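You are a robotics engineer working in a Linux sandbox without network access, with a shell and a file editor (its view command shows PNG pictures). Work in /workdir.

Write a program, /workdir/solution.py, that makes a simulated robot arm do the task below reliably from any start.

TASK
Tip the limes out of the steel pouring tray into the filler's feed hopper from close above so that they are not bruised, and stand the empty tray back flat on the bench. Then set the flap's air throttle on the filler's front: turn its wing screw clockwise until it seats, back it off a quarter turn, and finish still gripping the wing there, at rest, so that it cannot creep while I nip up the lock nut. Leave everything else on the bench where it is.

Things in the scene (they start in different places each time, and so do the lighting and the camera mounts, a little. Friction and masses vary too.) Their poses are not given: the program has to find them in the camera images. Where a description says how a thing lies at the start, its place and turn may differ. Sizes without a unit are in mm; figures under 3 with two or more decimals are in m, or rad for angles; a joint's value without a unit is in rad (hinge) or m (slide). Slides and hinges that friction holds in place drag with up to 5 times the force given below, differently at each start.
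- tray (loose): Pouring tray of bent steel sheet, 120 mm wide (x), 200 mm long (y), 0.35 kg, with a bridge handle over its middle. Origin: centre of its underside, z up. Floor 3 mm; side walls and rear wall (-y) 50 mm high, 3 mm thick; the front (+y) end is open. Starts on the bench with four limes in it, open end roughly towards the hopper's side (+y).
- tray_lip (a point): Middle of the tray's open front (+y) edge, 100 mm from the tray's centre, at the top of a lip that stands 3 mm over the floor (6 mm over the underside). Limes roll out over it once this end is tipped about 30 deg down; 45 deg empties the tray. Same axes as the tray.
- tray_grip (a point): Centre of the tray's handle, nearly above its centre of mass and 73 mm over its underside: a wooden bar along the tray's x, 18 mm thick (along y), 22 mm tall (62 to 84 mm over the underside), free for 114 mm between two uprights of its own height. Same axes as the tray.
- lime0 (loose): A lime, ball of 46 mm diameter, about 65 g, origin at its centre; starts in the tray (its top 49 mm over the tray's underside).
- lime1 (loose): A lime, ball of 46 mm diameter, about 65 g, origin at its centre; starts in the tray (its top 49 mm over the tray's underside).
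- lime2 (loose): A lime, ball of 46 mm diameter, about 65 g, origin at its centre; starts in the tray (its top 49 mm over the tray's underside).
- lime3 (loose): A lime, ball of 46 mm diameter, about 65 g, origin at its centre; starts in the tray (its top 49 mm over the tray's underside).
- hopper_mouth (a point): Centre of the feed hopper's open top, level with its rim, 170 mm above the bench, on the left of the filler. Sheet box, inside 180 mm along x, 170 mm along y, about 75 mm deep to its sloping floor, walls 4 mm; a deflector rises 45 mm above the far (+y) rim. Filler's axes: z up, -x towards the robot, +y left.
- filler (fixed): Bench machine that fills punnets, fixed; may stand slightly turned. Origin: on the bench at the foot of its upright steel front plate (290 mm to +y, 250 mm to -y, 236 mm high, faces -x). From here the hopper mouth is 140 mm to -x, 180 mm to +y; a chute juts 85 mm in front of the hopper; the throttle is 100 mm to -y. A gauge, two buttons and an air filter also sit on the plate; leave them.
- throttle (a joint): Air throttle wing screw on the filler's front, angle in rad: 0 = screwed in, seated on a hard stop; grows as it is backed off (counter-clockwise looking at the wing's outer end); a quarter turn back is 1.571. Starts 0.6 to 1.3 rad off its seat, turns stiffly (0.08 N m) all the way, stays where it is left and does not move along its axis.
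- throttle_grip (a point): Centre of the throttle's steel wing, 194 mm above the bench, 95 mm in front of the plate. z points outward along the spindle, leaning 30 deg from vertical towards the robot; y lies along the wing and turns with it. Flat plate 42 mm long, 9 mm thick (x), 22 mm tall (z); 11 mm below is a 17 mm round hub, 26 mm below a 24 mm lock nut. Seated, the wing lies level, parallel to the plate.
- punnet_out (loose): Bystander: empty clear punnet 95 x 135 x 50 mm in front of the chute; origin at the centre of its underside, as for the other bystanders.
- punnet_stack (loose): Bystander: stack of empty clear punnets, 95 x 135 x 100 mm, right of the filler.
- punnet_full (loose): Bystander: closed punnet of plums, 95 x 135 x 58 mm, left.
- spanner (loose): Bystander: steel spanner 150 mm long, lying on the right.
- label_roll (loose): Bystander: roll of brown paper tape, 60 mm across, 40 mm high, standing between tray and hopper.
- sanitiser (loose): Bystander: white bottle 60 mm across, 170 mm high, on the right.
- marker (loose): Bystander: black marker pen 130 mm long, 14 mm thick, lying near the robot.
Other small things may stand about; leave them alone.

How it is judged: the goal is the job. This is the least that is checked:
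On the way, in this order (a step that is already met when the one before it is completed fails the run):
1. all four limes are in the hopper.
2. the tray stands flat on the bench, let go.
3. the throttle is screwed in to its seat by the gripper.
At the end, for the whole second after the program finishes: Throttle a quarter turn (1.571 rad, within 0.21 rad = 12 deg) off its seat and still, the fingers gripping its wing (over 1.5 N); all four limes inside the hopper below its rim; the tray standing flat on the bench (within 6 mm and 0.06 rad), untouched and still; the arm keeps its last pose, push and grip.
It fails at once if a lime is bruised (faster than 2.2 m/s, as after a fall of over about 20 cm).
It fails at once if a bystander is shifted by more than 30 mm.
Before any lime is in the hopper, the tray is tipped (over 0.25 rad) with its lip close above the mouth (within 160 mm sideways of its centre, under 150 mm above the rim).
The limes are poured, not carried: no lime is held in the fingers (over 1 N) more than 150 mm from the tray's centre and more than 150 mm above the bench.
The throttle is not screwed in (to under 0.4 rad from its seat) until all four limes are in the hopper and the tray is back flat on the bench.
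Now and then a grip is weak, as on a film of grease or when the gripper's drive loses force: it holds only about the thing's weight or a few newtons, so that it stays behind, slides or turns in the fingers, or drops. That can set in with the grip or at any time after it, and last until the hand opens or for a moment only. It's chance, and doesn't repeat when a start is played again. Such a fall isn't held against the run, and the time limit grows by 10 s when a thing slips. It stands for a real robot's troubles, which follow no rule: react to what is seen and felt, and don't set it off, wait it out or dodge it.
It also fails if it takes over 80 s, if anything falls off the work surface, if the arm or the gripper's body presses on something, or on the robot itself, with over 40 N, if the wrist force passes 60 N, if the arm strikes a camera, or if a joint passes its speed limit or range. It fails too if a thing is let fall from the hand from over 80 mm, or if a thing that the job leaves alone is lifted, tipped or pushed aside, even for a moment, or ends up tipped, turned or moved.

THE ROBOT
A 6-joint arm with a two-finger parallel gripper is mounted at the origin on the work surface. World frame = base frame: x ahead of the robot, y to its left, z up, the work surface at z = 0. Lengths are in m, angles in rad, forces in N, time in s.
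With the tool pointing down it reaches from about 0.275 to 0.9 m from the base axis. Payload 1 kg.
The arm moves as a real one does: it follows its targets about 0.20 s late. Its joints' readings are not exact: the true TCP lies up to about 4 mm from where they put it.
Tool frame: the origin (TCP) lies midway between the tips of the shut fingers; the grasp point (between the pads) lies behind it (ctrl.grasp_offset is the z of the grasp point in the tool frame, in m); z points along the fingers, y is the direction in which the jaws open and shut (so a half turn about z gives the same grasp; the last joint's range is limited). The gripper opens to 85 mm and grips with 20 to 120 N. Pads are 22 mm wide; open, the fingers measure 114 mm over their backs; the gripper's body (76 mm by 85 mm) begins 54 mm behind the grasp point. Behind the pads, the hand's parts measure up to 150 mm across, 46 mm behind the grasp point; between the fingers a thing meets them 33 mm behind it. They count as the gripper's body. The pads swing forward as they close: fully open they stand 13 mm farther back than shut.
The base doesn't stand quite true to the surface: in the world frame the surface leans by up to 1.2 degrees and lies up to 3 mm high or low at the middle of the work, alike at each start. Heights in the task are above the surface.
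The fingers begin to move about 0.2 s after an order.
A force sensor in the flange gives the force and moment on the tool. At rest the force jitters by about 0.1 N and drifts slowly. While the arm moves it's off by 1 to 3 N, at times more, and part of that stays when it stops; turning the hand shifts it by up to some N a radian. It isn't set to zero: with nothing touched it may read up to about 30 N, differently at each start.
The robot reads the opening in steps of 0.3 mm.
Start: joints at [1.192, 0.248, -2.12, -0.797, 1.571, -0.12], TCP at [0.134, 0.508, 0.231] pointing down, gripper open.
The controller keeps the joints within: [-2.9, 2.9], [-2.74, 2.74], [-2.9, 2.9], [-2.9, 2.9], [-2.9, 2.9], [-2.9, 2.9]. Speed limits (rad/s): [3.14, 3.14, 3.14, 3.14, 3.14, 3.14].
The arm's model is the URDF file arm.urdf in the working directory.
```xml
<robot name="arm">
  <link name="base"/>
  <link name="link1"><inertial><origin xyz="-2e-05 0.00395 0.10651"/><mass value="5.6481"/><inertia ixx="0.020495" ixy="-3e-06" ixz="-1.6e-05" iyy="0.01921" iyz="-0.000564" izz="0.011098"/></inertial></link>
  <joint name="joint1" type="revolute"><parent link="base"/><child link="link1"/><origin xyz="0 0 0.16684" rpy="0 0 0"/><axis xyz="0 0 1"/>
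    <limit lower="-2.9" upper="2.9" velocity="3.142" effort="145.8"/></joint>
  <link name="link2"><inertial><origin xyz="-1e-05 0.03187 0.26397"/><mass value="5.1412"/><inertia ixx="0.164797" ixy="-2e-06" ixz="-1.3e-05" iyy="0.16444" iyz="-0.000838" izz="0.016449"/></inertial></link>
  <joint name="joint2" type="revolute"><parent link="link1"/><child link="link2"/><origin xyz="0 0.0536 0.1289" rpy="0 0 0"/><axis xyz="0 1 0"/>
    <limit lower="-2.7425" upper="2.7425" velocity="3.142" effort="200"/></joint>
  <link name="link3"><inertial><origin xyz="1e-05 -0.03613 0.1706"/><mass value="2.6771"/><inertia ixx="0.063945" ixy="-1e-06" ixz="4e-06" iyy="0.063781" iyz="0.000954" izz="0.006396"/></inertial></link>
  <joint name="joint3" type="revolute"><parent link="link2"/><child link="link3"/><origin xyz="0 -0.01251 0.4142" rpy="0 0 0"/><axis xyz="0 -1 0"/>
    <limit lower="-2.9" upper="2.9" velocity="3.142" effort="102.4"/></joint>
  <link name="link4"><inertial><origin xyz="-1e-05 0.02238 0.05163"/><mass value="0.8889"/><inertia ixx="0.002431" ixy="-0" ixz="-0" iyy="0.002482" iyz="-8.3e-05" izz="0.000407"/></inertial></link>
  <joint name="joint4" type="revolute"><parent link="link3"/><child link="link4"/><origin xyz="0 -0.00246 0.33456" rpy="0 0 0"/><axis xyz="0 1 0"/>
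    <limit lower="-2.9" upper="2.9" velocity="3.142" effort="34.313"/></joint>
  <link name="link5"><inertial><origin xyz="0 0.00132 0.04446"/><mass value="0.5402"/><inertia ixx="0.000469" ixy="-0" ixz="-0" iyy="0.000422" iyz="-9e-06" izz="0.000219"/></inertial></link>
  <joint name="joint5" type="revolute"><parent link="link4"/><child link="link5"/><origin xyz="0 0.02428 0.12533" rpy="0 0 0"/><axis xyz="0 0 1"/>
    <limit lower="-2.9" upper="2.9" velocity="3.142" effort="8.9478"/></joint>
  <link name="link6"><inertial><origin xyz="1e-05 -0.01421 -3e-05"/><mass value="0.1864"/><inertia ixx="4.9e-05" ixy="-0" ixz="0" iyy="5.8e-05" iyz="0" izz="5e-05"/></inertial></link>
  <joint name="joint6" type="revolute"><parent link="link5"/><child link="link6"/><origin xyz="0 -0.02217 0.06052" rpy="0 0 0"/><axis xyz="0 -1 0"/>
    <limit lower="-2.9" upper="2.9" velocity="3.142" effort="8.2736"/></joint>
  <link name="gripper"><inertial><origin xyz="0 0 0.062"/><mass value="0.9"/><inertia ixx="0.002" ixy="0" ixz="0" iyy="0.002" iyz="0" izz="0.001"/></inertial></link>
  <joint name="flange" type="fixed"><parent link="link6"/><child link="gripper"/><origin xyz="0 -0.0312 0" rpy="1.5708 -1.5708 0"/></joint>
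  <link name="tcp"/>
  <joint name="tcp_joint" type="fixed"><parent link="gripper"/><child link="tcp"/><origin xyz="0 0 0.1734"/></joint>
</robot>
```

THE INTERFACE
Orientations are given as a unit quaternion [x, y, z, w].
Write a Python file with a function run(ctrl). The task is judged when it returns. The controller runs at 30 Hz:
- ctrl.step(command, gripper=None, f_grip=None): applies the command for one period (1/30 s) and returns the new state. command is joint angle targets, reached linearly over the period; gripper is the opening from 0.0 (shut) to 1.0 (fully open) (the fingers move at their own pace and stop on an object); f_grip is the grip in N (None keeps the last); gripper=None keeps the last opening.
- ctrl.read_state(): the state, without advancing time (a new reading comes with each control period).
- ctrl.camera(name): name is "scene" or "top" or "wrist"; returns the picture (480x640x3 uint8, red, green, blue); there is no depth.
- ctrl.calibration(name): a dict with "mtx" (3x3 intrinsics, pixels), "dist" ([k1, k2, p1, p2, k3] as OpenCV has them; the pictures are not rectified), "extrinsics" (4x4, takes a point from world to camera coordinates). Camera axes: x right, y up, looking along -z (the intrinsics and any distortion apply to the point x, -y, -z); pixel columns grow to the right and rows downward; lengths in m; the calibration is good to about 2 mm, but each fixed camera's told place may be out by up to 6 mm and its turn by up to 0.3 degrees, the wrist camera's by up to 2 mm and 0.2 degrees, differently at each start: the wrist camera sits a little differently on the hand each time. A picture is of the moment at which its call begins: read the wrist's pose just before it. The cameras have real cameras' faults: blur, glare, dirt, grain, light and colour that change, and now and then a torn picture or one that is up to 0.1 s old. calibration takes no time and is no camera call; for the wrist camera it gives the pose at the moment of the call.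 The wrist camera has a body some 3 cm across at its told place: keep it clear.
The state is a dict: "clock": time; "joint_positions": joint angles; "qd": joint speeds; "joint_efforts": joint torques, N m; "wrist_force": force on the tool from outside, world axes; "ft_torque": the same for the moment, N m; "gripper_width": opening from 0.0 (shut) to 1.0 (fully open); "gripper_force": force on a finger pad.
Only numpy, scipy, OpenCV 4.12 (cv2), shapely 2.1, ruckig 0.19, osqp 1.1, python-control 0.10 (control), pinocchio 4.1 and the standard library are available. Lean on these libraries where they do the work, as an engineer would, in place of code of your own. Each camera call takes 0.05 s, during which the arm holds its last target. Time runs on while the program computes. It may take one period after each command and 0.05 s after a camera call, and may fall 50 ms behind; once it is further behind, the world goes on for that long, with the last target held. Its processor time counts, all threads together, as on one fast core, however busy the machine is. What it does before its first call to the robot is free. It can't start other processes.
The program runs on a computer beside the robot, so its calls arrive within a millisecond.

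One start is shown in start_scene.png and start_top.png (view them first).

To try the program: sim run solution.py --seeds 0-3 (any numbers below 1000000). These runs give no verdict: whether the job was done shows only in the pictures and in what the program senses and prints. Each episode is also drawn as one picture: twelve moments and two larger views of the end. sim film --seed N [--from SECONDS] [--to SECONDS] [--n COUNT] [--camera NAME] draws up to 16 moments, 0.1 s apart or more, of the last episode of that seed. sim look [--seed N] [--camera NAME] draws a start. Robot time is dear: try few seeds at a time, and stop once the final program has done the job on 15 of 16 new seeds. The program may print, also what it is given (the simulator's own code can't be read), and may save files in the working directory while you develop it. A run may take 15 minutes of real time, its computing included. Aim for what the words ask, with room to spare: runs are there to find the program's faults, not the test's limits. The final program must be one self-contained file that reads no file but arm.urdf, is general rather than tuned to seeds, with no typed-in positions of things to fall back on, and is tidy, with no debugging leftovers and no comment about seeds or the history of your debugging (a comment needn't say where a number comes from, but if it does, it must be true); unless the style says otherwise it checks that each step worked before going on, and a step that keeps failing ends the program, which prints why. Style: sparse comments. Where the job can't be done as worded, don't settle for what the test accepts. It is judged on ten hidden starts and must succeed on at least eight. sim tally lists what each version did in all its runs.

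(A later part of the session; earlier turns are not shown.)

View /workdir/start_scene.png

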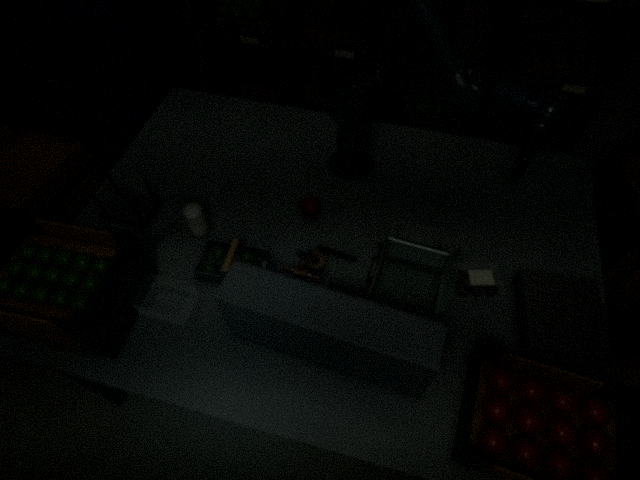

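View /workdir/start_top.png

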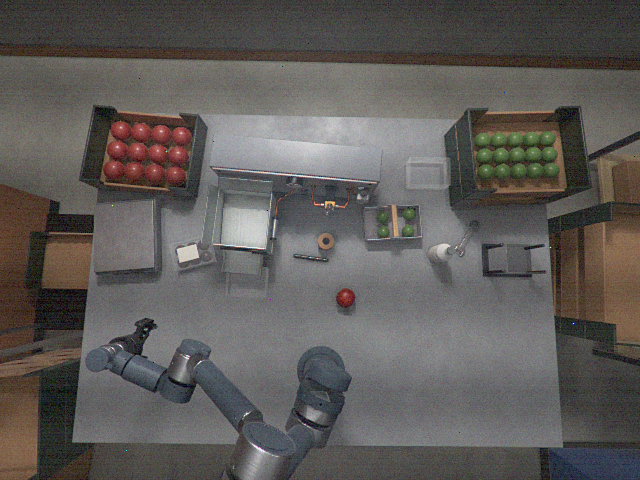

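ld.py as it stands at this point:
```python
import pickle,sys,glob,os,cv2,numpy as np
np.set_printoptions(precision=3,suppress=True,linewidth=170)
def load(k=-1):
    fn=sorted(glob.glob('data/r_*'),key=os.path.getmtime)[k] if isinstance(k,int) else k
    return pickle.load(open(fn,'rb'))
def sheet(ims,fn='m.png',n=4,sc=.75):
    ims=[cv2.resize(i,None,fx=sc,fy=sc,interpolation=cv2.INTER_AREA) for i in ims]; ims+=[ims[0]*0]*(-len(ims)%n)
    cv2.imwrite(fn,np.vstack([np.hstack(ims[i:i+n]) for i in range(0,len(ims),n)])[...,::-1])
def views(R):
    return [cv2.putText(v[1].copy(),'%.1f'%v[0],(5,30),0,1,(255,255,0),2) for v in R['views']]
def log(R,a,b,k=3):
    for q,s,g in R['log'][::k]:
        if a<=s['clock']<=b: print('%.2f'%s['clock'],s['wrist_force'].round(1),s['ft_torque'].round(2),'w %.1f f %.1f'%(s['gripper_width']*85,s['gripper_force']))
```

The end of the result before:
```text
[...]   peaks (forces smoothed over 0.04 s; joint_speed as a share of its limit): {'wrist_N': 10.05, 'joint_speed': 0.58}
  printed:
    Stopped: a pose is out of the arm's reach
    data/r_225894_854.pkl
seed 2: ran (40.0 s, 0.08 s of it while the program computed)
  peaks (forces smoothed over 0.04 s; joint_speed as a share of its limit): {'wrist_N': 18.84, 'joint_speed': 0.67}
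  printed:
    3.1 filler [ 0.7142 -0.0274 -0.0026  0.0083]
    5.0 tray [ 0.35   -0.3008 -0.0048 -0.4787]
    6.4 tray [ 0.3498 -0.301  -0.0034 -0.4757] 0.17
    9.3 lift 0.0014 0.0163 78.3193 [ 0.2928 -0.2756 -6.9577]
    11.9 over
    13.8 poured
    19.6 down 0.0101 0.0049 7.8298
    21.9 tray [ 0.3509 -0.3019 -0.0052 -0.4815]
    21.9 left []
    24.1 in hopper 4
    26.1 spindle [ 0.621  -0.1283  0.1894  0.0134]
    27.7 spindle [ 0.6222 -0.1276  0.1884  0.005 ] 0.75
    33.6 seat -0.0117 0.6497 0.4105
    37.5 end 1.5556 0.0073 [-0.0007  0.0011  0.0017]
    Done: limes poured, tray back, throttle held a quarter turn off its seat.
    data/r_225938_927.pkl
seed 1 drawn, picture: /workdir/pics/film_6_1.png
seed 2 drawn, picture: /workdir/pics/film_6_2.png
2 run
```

```bash
cd /workdir; python3 -c "
from ld import *
R=load(); sheet(views(R)); log(R,8,20,4); print(np.array(R['trace'])[::4])
R=load(-2)
for q,s,g in R['log'][::6]: print(q)"; sim film --seed 2 --from 10.5 --to 15 --n 16 --camera scene
```

View /workdir/m.png

```text
8.02 [ -4.9  -5.6 -16.8] [ 0.31 -0.07  0.  ] w 21.8 f 0.0
8.15 [ -4.8  -3.6 -14.2] [ 0.65 -0.07  0.  ] w 16.3 f 78.3
8.28 [ -5.1  -3.7 -14.1] [ 0.61 -0.09 -0.  ] w 16.3 f 78.5
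8.42 [ -5.5  -3.6 -12.7] [ 0.67 -0.05  0.01] w 16.3 f 78.6
8.65 [ -5.5  -3.7 -12. ] [ 0.69 -0.03  0.03] w 16.3 f 78.8
8.78 [ -2.3  -6.4 -20.2] [ 0.25 -0.38 -0.  ] w 16.3 f 78.1
8.92 [ -4.3  -5.  -23.4] [0.54 0.08 0.02] w 16.3 f 78.3
9.05 [ -4.5  -5.1 -23. ] [ 0.51  0.1  -0.01] w 16.3 f 78.3
9.18 [ -4.6  -5.5 -23.5] [ 0.47  0.11 -0.01] w 16.3 f 78.3
9.32 [ -4.9  -5.5 -23.7] [ 0.48  0.11 -0.01] w 16.3 f 78.3
9.55 [ -5.1  -5.3 -23.2] [0.49 0.12 0.  ] w 16.3 f 78.3
9.68 [ -4.3  -5.  -23.6] [ 0.46  0.1  -0.03] w 16.3 f 78.1
9.82 [ -4.5  -5.4 -26.2] [ 0.48  0.12 -0.  ] w 16.3 f 80.5
9.95 [ -4.7  -4.5 -25.5] [0.52 0.21 0.01] w 16.3 f 80.5
10.08 [ -4.4  -5.4 -23.7] [ 0.37  0.13 -0.01] w 16.3 f 80.6
10.22 [ -4.4  -5.5 -22.6] [ 0.37  0.18 -0.01] w 16.3 f 80.7
10.35 [ -5.2  -6.3 -22.6] [ 0.24  0.2  -0.03] w 16.3 f 80.7
10.48 [ -6.4  -8.5 -23.7] [-0.22  0.3  -0.07] w 16.3 f 80.7
10.62 [ -4.9  -5.7 -23.3] [ 0.2   0.31 -0.04] w 16.3 f 80.7
10.75 [ -4.3  -6.5 -23.8] [ 0.15  0.28 -0.03] w 16.3 f 80.6
10.88 [ -4.9  -7.2 -22.2] [ 0.23  0.18 -0.01] w 16.3 f 80.7
11.02 [ -4.6  -5.4 -23. ] [ 0.27  0.26 -0.01] w 16.3 f 80.7
11.15 [ -3.2  -4.4 -23.8] [ 0.3   0.19 -0.02] w 16.3 f 80.7
11.28 [ -4.2  -4.3 -22.7] [ 0.32  0.18 -0.02] w 16.3 f 80.7
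11.42 [ -2.5  -5.  -22.3] [ 0.29  0.2  -0.01] w 16.3 f 80.7
11.55 [ -4.3  -6.5 -22.4] [ 0.12  0.36 -0.04] w 16.3 f 80.6
11.68 [ -3.5  -6.8 -22.8] [ 0.12  0.28 -0.04] w 16.3 f 80.6
11.82 [ -3.2  -5.8 -23.4] [ 0.27  0.28 -0.02] w 16.3 f 80.7
11.95 [ -2.8  -4.7 -23.5] [ 0.32  0.3  -0.  ] w 16.3 f 80.6
12.08 [ -3.   -6.1 -23.9] [ 0.23  0.26 -0.02] w 16.3 f 80.6
12.22 [ -3.2  -6.8 -23.3] [ 0.19  0.36 -0.03] w 16.3 f 80.6
12.35 [ -2.8  -6.6 -23.5] [ 0.3   0.31 -0.04] w 16.3 f 80.6
12.48 [ -3.3  -7.3 -24.2] [ 0.55  0.32 -0.05] w 16.3 f 80.6
12.62 [ -3.6  -7.1 -22.4] [ 0.73  0.32 -0.06] w 16.3 f 80.6
12.75 [ -2.7  -6.3 -21.6] [ 0.83  0.25 -0.06] w 16.3 f 80.7
12.88 [ -3.1  -5.  -21.5] [ 1.01  0.29 -0.06] w 16.3 f 80.8
13.02 [ -4.2  -4.2 -20.6] [ 1.22  0.42 -0.06] w 16.3 f 81.3
13.15 [ -2.7  -4.  -18.3] [1.28 0.15 0.01] w 16.3 f 81.7
13.28 [ -3.1  -3.  -19.3] [ 1.4   0.19 -0.01] w 16.3 f 81.7
13.42 [ -3.7  -5.2 -19.1] [ 1.34  0.17 -0.02] w 16.3 f 81.6
13.55 [ -3.9  -4.6 -19.1] [ 1.32  0.16 -0.03] w 16.3 f 81.7
13.68 [ -3.3  -4.2 -19.1] [ 1.33  0.17 -0.02] w 16.3 f 81.7
13.82 [ -2.9  -4.6 -19. ] [ 1.33  0.17 -0.01] w 16.3 f 81.6
13.95 [ -3.1  -4.4 -19.5] [ 1.33  0.17 -0.02] w 16.3 f 81.6
14.08 [ -3.1  -2.7 -19.9] [1.46 0.2  0.  ] w 16.3 f 81.7
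14.22 [ -3.9  -2.3 -20.5] [ 1.32  0.18 -0.01] w 16.3 f 81.7
14.35 [ -3.8  -4.8 -19.5] [ 1.09  0.16 -0.02] w 16.3 f 81.6
14.48 [ -3.6  -6.  -18.5] [ 0.73  0.16 -0.03] w 16.3 f 81.5
14.62 [ -3.6  -5.9 -19.7] [ 0.46  0.15 -0.05] w 16.3 f 81.5
14.75 [ -2.3  -5.1 -20.2] [ 0.42  0.12 -0.03] w 16.3 f 81.5
14.88 [ -2.8  -4.7 -20.9] [ 0.34  0.13 -0.03] w 16.3 f 81.5
15.02 [ -4.2  -7.1 -20.8] [ 0.17  0.23 -0.05] w 16.3 f 81.5
15.15 [ -3.3  -5.5 -20.2] [ 0.15  0.18 -0.04] w 16.3 f 81.5
15.28 [ -3.   -3.5 -19.8] [ 0.25  0.11 -0.02] w 16.3 f 81.5
15.42 [ -2.2  -4.5 -20.4] [ 0.28  0.11 -0.02] w 16.3 f 81.6
15.55 [ -3.2  -4.3 -20.4] [ 0.24  0.14 -0.01] w 16.3 f 81.6
15.68 [ -3.1  -4.9 -19.8] [ 0.19  0.15 -0.01] w 16.3 f 81.6
15.82 [ -5.   -4.8 -19.6] [ 0.12  0.19 -0.05] w 16.3 f 81.6
15.95 [ -3.6  -6.4 -19.9] [ 0.09  0.22 -0.03] w 16.3 f 81.6
16.08 [ -5.   -5.5 -19.3] [ 0.13  0.18 -0.02] w 16.3 f 81.6
16.22 [ -5.3  -7.2 -18.3] [ 0.16  0.15 -0.01] w 16.3 f 81.6
16.35 [ -3.8  -6.2 -18.4] [ 0.15  0.2  -0.03] w 16.3 f 81.6
16.48 [ -4.8  -6.6 -20.1] [ 0.28  0.1  -0.02] w 16.3 f 81.6
16.62 [ -4.8  -4.8 -22.5] [ 0.36  0.06 -0.01] w 16.3 f 81.5
16.75 [ -5.1  -5.7 -21.3] [0.41 0.05 0.  ] w 16.3 f 81.5
16.88 [ -4.9  -5.7 -20.4] [ 0.39  0.06 -0.01] w 16.3 f 81.5
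17.02 [ -3.9  -5.1 -20.7] [0.42 0.01 0.  ] w 16.3 f 81.4
17.15 [ -4.9  -4.9 -20.7] [ 0.43  0.02 -0.01] w 16.3 f 81.4
17.28 [ -4.6  -5.4 -20.5] [ 0.41  0.03 -0.01] w 16.3 f 81.4
17.42 [ -4.6  -5.2 -20.6] [0.41 0.02 0.  ] w 16.3 f 81.4
17.65 [ -4.1  -5.6 -20.7] [ 0.42  0.04 -0.  ] w 16.3 f 81.4
17.78 [ -5.2  -5.3 -19. ] [ 0.33 -0.04 -0.01] w 16.3 f 81.4
17.92 [ -4.5  -5.5 -21.3] [0.45 0.08 0.01] w 16.3 f 81.5
18.05 [ -4.   -5.2 -19.9] [0.39 0.03 0.01] w 16.3 f 81.5
18.18 [ -4.2  -4.7 -19.7] [ 0.38  0.03 -0.  ] w 16.3 f 81.5
18.32 [ -3.9  -4.4 -19.7] [ 0.38  0.05 -0.01] w 16.3 f 81.5
18.45 [ -4.5  -4.5 -19.5] [ 0.39  0.04 -0.01] w 16.3 f 81.5
18.58 [ -4.9  -4.3 -20.1] [ 0.39  0.03 -0.02] w 16.3 f 81.5
18.72 [ -4.4  -5.  -20.3] [ 0.39  0.03 -0.  ] w 16.3 f 81.5
18.85 [ -4.1  -4.6 -20.1] [ 0.39  0.04 -0.01] w 16.3 f 81.5
18.98 [ -4.9  -4.1 -20.3] [ 0.39  0.03 -0.01] w 16.3 f 81.5
19.12 [ -4.9  -4.7 -20.3] [ 0.39  0.02 -0.01] w 16.3 f 81.5
19.25 [ -4.7  -4.6 -20. ] [ 0.39  0.03 -0.01] w 16.3 f 81.5
19.38 [ -4.1  -5.  -19.5] [ 0.47 -0.05  0.01] w 16.3 f 81.6
19.52 [ -4.9  -4.4 -15.8] [ 0.48 -0.23  0.01] w 16.3 f 82.1
19.65 [-6.7 -3.  -8.1] [ 0.72 -0.17  0.01] w 16.3 f 83.2
19.78 [-6.5 -3.4 -9.7] [ 0.67 -0.14  0.01] w 16.3 f 83.1
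19.92 [ -5.4  -4.6 -17.9] [ 0.31 -0.   -0.01] w 29.4 f 0.0
[[ 29.083   0.75    0.75    0.008   0.119  -0.116  -0.029   0.      0.      0.     34.983   0.   ]
 [ 29.217   0.75    0.75    0.009   0.063  -0.305  -0.09    0.      0.      0.     34.983   0.   ]
 [ 29.35    0.75    0.75    0.005  -0.05   -0.505  -0.34    0.      0.      0.     16.626   0.   ]
 [ 29.483   0.75    0.751  -0.096   4.252   3.044   0.265   0.021   0.008  -0.003   8.313  25.124]
 [ 29.617   0.75    0.751  -0.103   4.971   3.333  -0.296   0.073   0.031  -0.012   8.313  25.182]
 [ 29.75    0.75    0.751  -0.102   5.492   2.852  -1.132   0.118   0.052  -0.021   8.313  25.145]
 [ 29.883   0.75    0.751  -0.107   5.637   2.867  -1.065   0.16    0.072  -0.028   8.313  25.162]
 [ 30.05    0.75    0.751  -0.112   4.377   2.344  -0.401   0.194   0.088  -0.036   7.274  65.624]
 [ 30.183   0.75    0.751  -0.112   4.063   3.104  -0.081   0.204   0.096  -0.035   7.274  65.661]
 [ 30.317   0.75    0.751  -0.104   3.804   3.119   0.022   0.219   0.108  -0.035   7.274  65.67 ]
 [ 30.45    0.75    0.751  -0.098   3.78    3.146   0.06    0.233   0.12   -0.035   7.274  65.663]
 [ 30.583   0.75    0.751  -0.099   3.826   3.139   0.076   0.246   0.13   -0.034   7.274  65.665]
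 [ 30.717   0.677   0.746   0.094   3.624   3.087   0.306   0.258   0.14   -0.033   7.274  65.697]
 [ 30.85    0.603   0.702   0.285   4.263   2.735  -0.124   0.272   0.15   -0.034   7.274  65.718]
 [ 30.983   0.53    0.637   0.307   4.679   3.177  -0.955   0.294   0.164  -0.037   7.274  65.641]
 [ 31.117   0.457   0.565   0.319   6.029   3.867  -0.646   0.339   0.191  -0.043   7.274  65.552]
 [ 31.25    0.383   0.493   0.332   6.919   4.021  -1.661   0.401   0.227  -0.057   7.274  65.536]
 [ 31.383   0.315   0.42    0.354   8.02    3.861  -1.689   0.486   0.272  -0.074   7.274  65.626]
 [ 31.517   0.263   0.352   0.365   8.389   4.96   -1.52    0.579   0.329  -0.086   7.274  65.657]
 [ 31.65    0.224   0.295   0.372   8.493   5.276  -0.719   0.679   0.389  -0.103   7.274  65.693]
 [ 31.783   0.194   0.25    0.382   9.176   4.745  -0.757   0.789   0.451  -0.109   7.274  65.757]
 [ 31.917   0.171   0.216   0.389   8.759   5.86   -1.027   0.901   0.522  -0.12    7.274  65.834]
 [ 32.05    0.154   0.189   0.391   7.483   5.717  -0.505   0.995   0.588  -0.129   7.274  65.925]
 [ 32.183   0.136   0.169   0.4     8.226   5.513  -0.514   1.089   0.651  -0.139   7.274  66.009]
 [ 32.317   0.119   0.151   0.4     8.127   5.853  -0.018   1.182   0.719  -0.141   7.274  66.092]
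 [ 32.45    0.102   0.133   0.405   7.108   5.165   0.224   1.269   0.782  -0.141   7.274  66.166]
 [ 32.583   0.084   0.116   0.416   6.201   5.518   0.775   1.336   0.836  -0.134   7.274  66.228]
 [ 32.717   0.067   0.098   0.416   6.739   5.111   0.707   1.401   0.886  -0.128   7.274  66.269]
 [ 32.85    0.05    0.081   0.406   6.983   5.056   0.311   1.477   0.943  -0.122   7.274  66.306]
 [ 32.983   0.032   0.063   0.413   6.717   5.4     0.96    1.549   1.002  -0.114   7.274  66.349]
 [ 33.117   0.015   0.046   0.418   6.634   4.939   1.094   1.62    1.057  -0.102   7.274  66.388]
 [ 33.25   -0.002   0.029   0.431   6.4     4.82    0.571   1.685   1.108  -0.095   7.274  66.421]
 [ 33.383  -0.02    0.011   0.426   6.863   4.975   0.963   1.751   1.158  -0.089   7.274  66.453]
 [ 33.517  -0.037  -0.005   0.456   6.739   5.27    0.414   1.821   1.211  -0.085   7.274  66.605]
 [ 33.65   -0.011  -0.018   0.834   6.045   4.93    0.95    1.885   1.265  -0.077   7.274  68.23 ]
 [ 33.783   0.002  -0.013   0.695   6.016   4.498   0.738   1.94    1.305  -0.069   7.274  67.351]
 [ 33.917   0.032  -0.001   0.267   4.979   4.816   1.292   1.988   1.35   -0.059   7.274  66.573]
 [ 34.05    0.077   0.022  -0.059   5.251   4.745   1.629   2.036   1.392  -0.046   7.274  66.736]
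 [ 34.183   0.135   0.061  -0.067   3.225   5.434   2.111   2.078   1.443  -0.029   7.274  66.968]
 [ 34.317   0.205   0.113  -0.084   1.945   5.822   3.409   2.096   1.487  -0.009   7.274  67.191]
 [ 34.45    0.285   0.178  -0.104  -1.866   6.415   3.569   2.093   1.541   0.022   7.274  67.456]
 [ 34.583   0.372   0.253  -0.132  -5.002   6.303   4.3     2.06    1.597   0.059   7.274  67.743]
 [ 34.717   0.467   0.336  -0.16   -8.169   6.052   4.985   1.972   1.674   0.121   7.274  68.03 ]
 [ 34.85    0.566   0.427  -0.189 -11.209   5.656   6.935   1.832   1.748   0.206   7.274  68.304]
 [ 34.983   0.669   0.524  -0.215 -14.396   6.311   7.675   1.626   1.835   0.319   7.274  68.558]
 [ 35.117   0.774   0.625  -0.237 -16.061   5.077   8.209   1.37    1.922   0.447   7.274  68.481]
 [ 35.25    0.878   0.728  -0.258 -15.222   3.155   9.106   1.119   1.987   0.579   7.274  68.436]
 [ 35.383   0.981   0.832  -0.281 -15.717   2.179   7.768   0.878   2.031   0.712   7.274  68.368]
 [ 35.517   1.08    0.935  -0.307 -15.646   1.61    9.062   0.623   2.061   0.854   7.274  68.29 ]
 [ 35.65    1.175   1.035  -0.328 -14.08    0.535   8.318   0.392   2.07    0.984   7.274  68.217]
 [ 35.783   1.263   1.131  -0.342 -13.42   -0.873   8.478   0.188   2.061   1.113   7.274  68.156]
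 [ 35.917   1.342   1.221  -0.366 -11.927  -3.406   7.67    0.002   2.026   1.242   7.274  67.912]
 [ 36.05    1.412   1.304  -0.383 -10.131  -3.592   6.564  -0.147   1.976   1.332   7.274  67.723]
 [ 36.183   1.47    1.377  -0.403  -9.058  -4.537   4.818  -0.273   1.917   1.402   7.274  67.566]
 [ 36.317   1.515   1.44   -0.404  -7.119  -5.485   3.966  -0.362   1.848   1.455   7.274  67.439]
 [ 36.45    1.545   1.49   -0.413  -6.368  -7.626   3.538  -0.444   1.763   1.501   7.274  67.348]
 [ 36.583   1.558   1.525  -0.406  -4.151  -8.309   2.754  -0.505   1.665   1.539   7.274  67.269]
 [ 36.717   1.559   1.546  -0.401  -3.825  -8.629   2.451  -0.553   1.562   1.569   7.274  67.201]
 [ 36.85    1.559   1.553  -0.398  -2.673  -8.245   2.034  -0.586   1.467   1.595   7.274  67.093]
 [ 36.983   1.559   1.555  -0.401  -2.382  -8.096   1.894  -0.611   1.38    1.615   7.274  67.027]
 [ 37.117   1.559   1.555  -0.392  -1.79   -7.758   1.494  -0.632   1.298   1.633   7.274  66.988]
 [ 37.25    1.559   1.555  -0.397  -1.54   -7.45    1.336  -0.648   1.221   1.647   7.274  67.031]
 [ 37.383   1.559   1.556  -0.394  -1.522  -7.329   1.457  -0.663   1.148   1.661   7.274  67.029]]
[ 1.192  0.248 -2.127 -0.791  1.571 -0.12 ]
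[ 1.192  0.234 -2.118 -0.768  1.571 -0.12 ]
[ 1.185  0.133 -2.056 -0.614  1.567 -0.116]
[ 1.138 -0.008 -2.064 -0.525  1.545 -0.097]
[ 1.023 -0.155 -2.258 -0.669  1.506 -0.077]
[ 0.797 -0.308 -2.519 -0.925  1.483 -0.109]
[ 0.424 -0.34  -2.759 -1.31   1.554 -0.241]
picture: /workdir/pics/part_0_2.png
```

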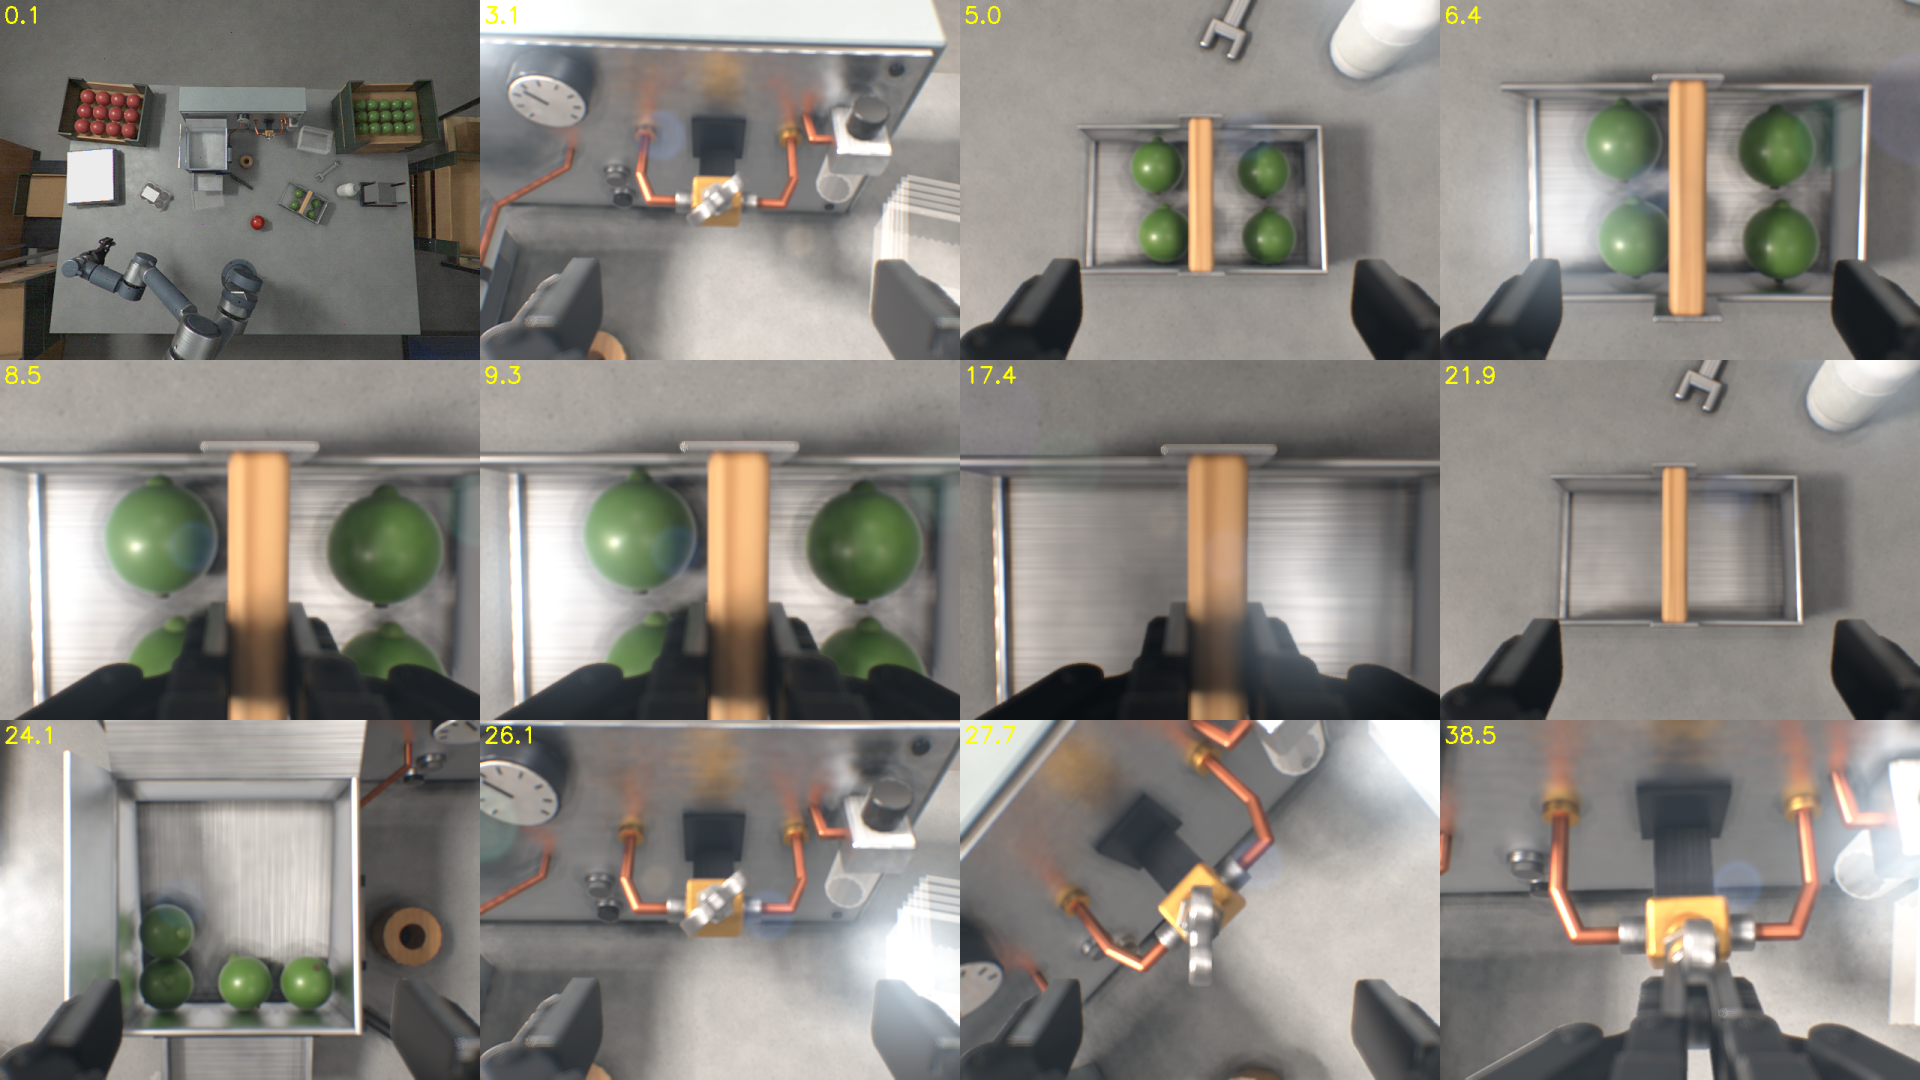

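View /workdir/pics/part_0_2.png

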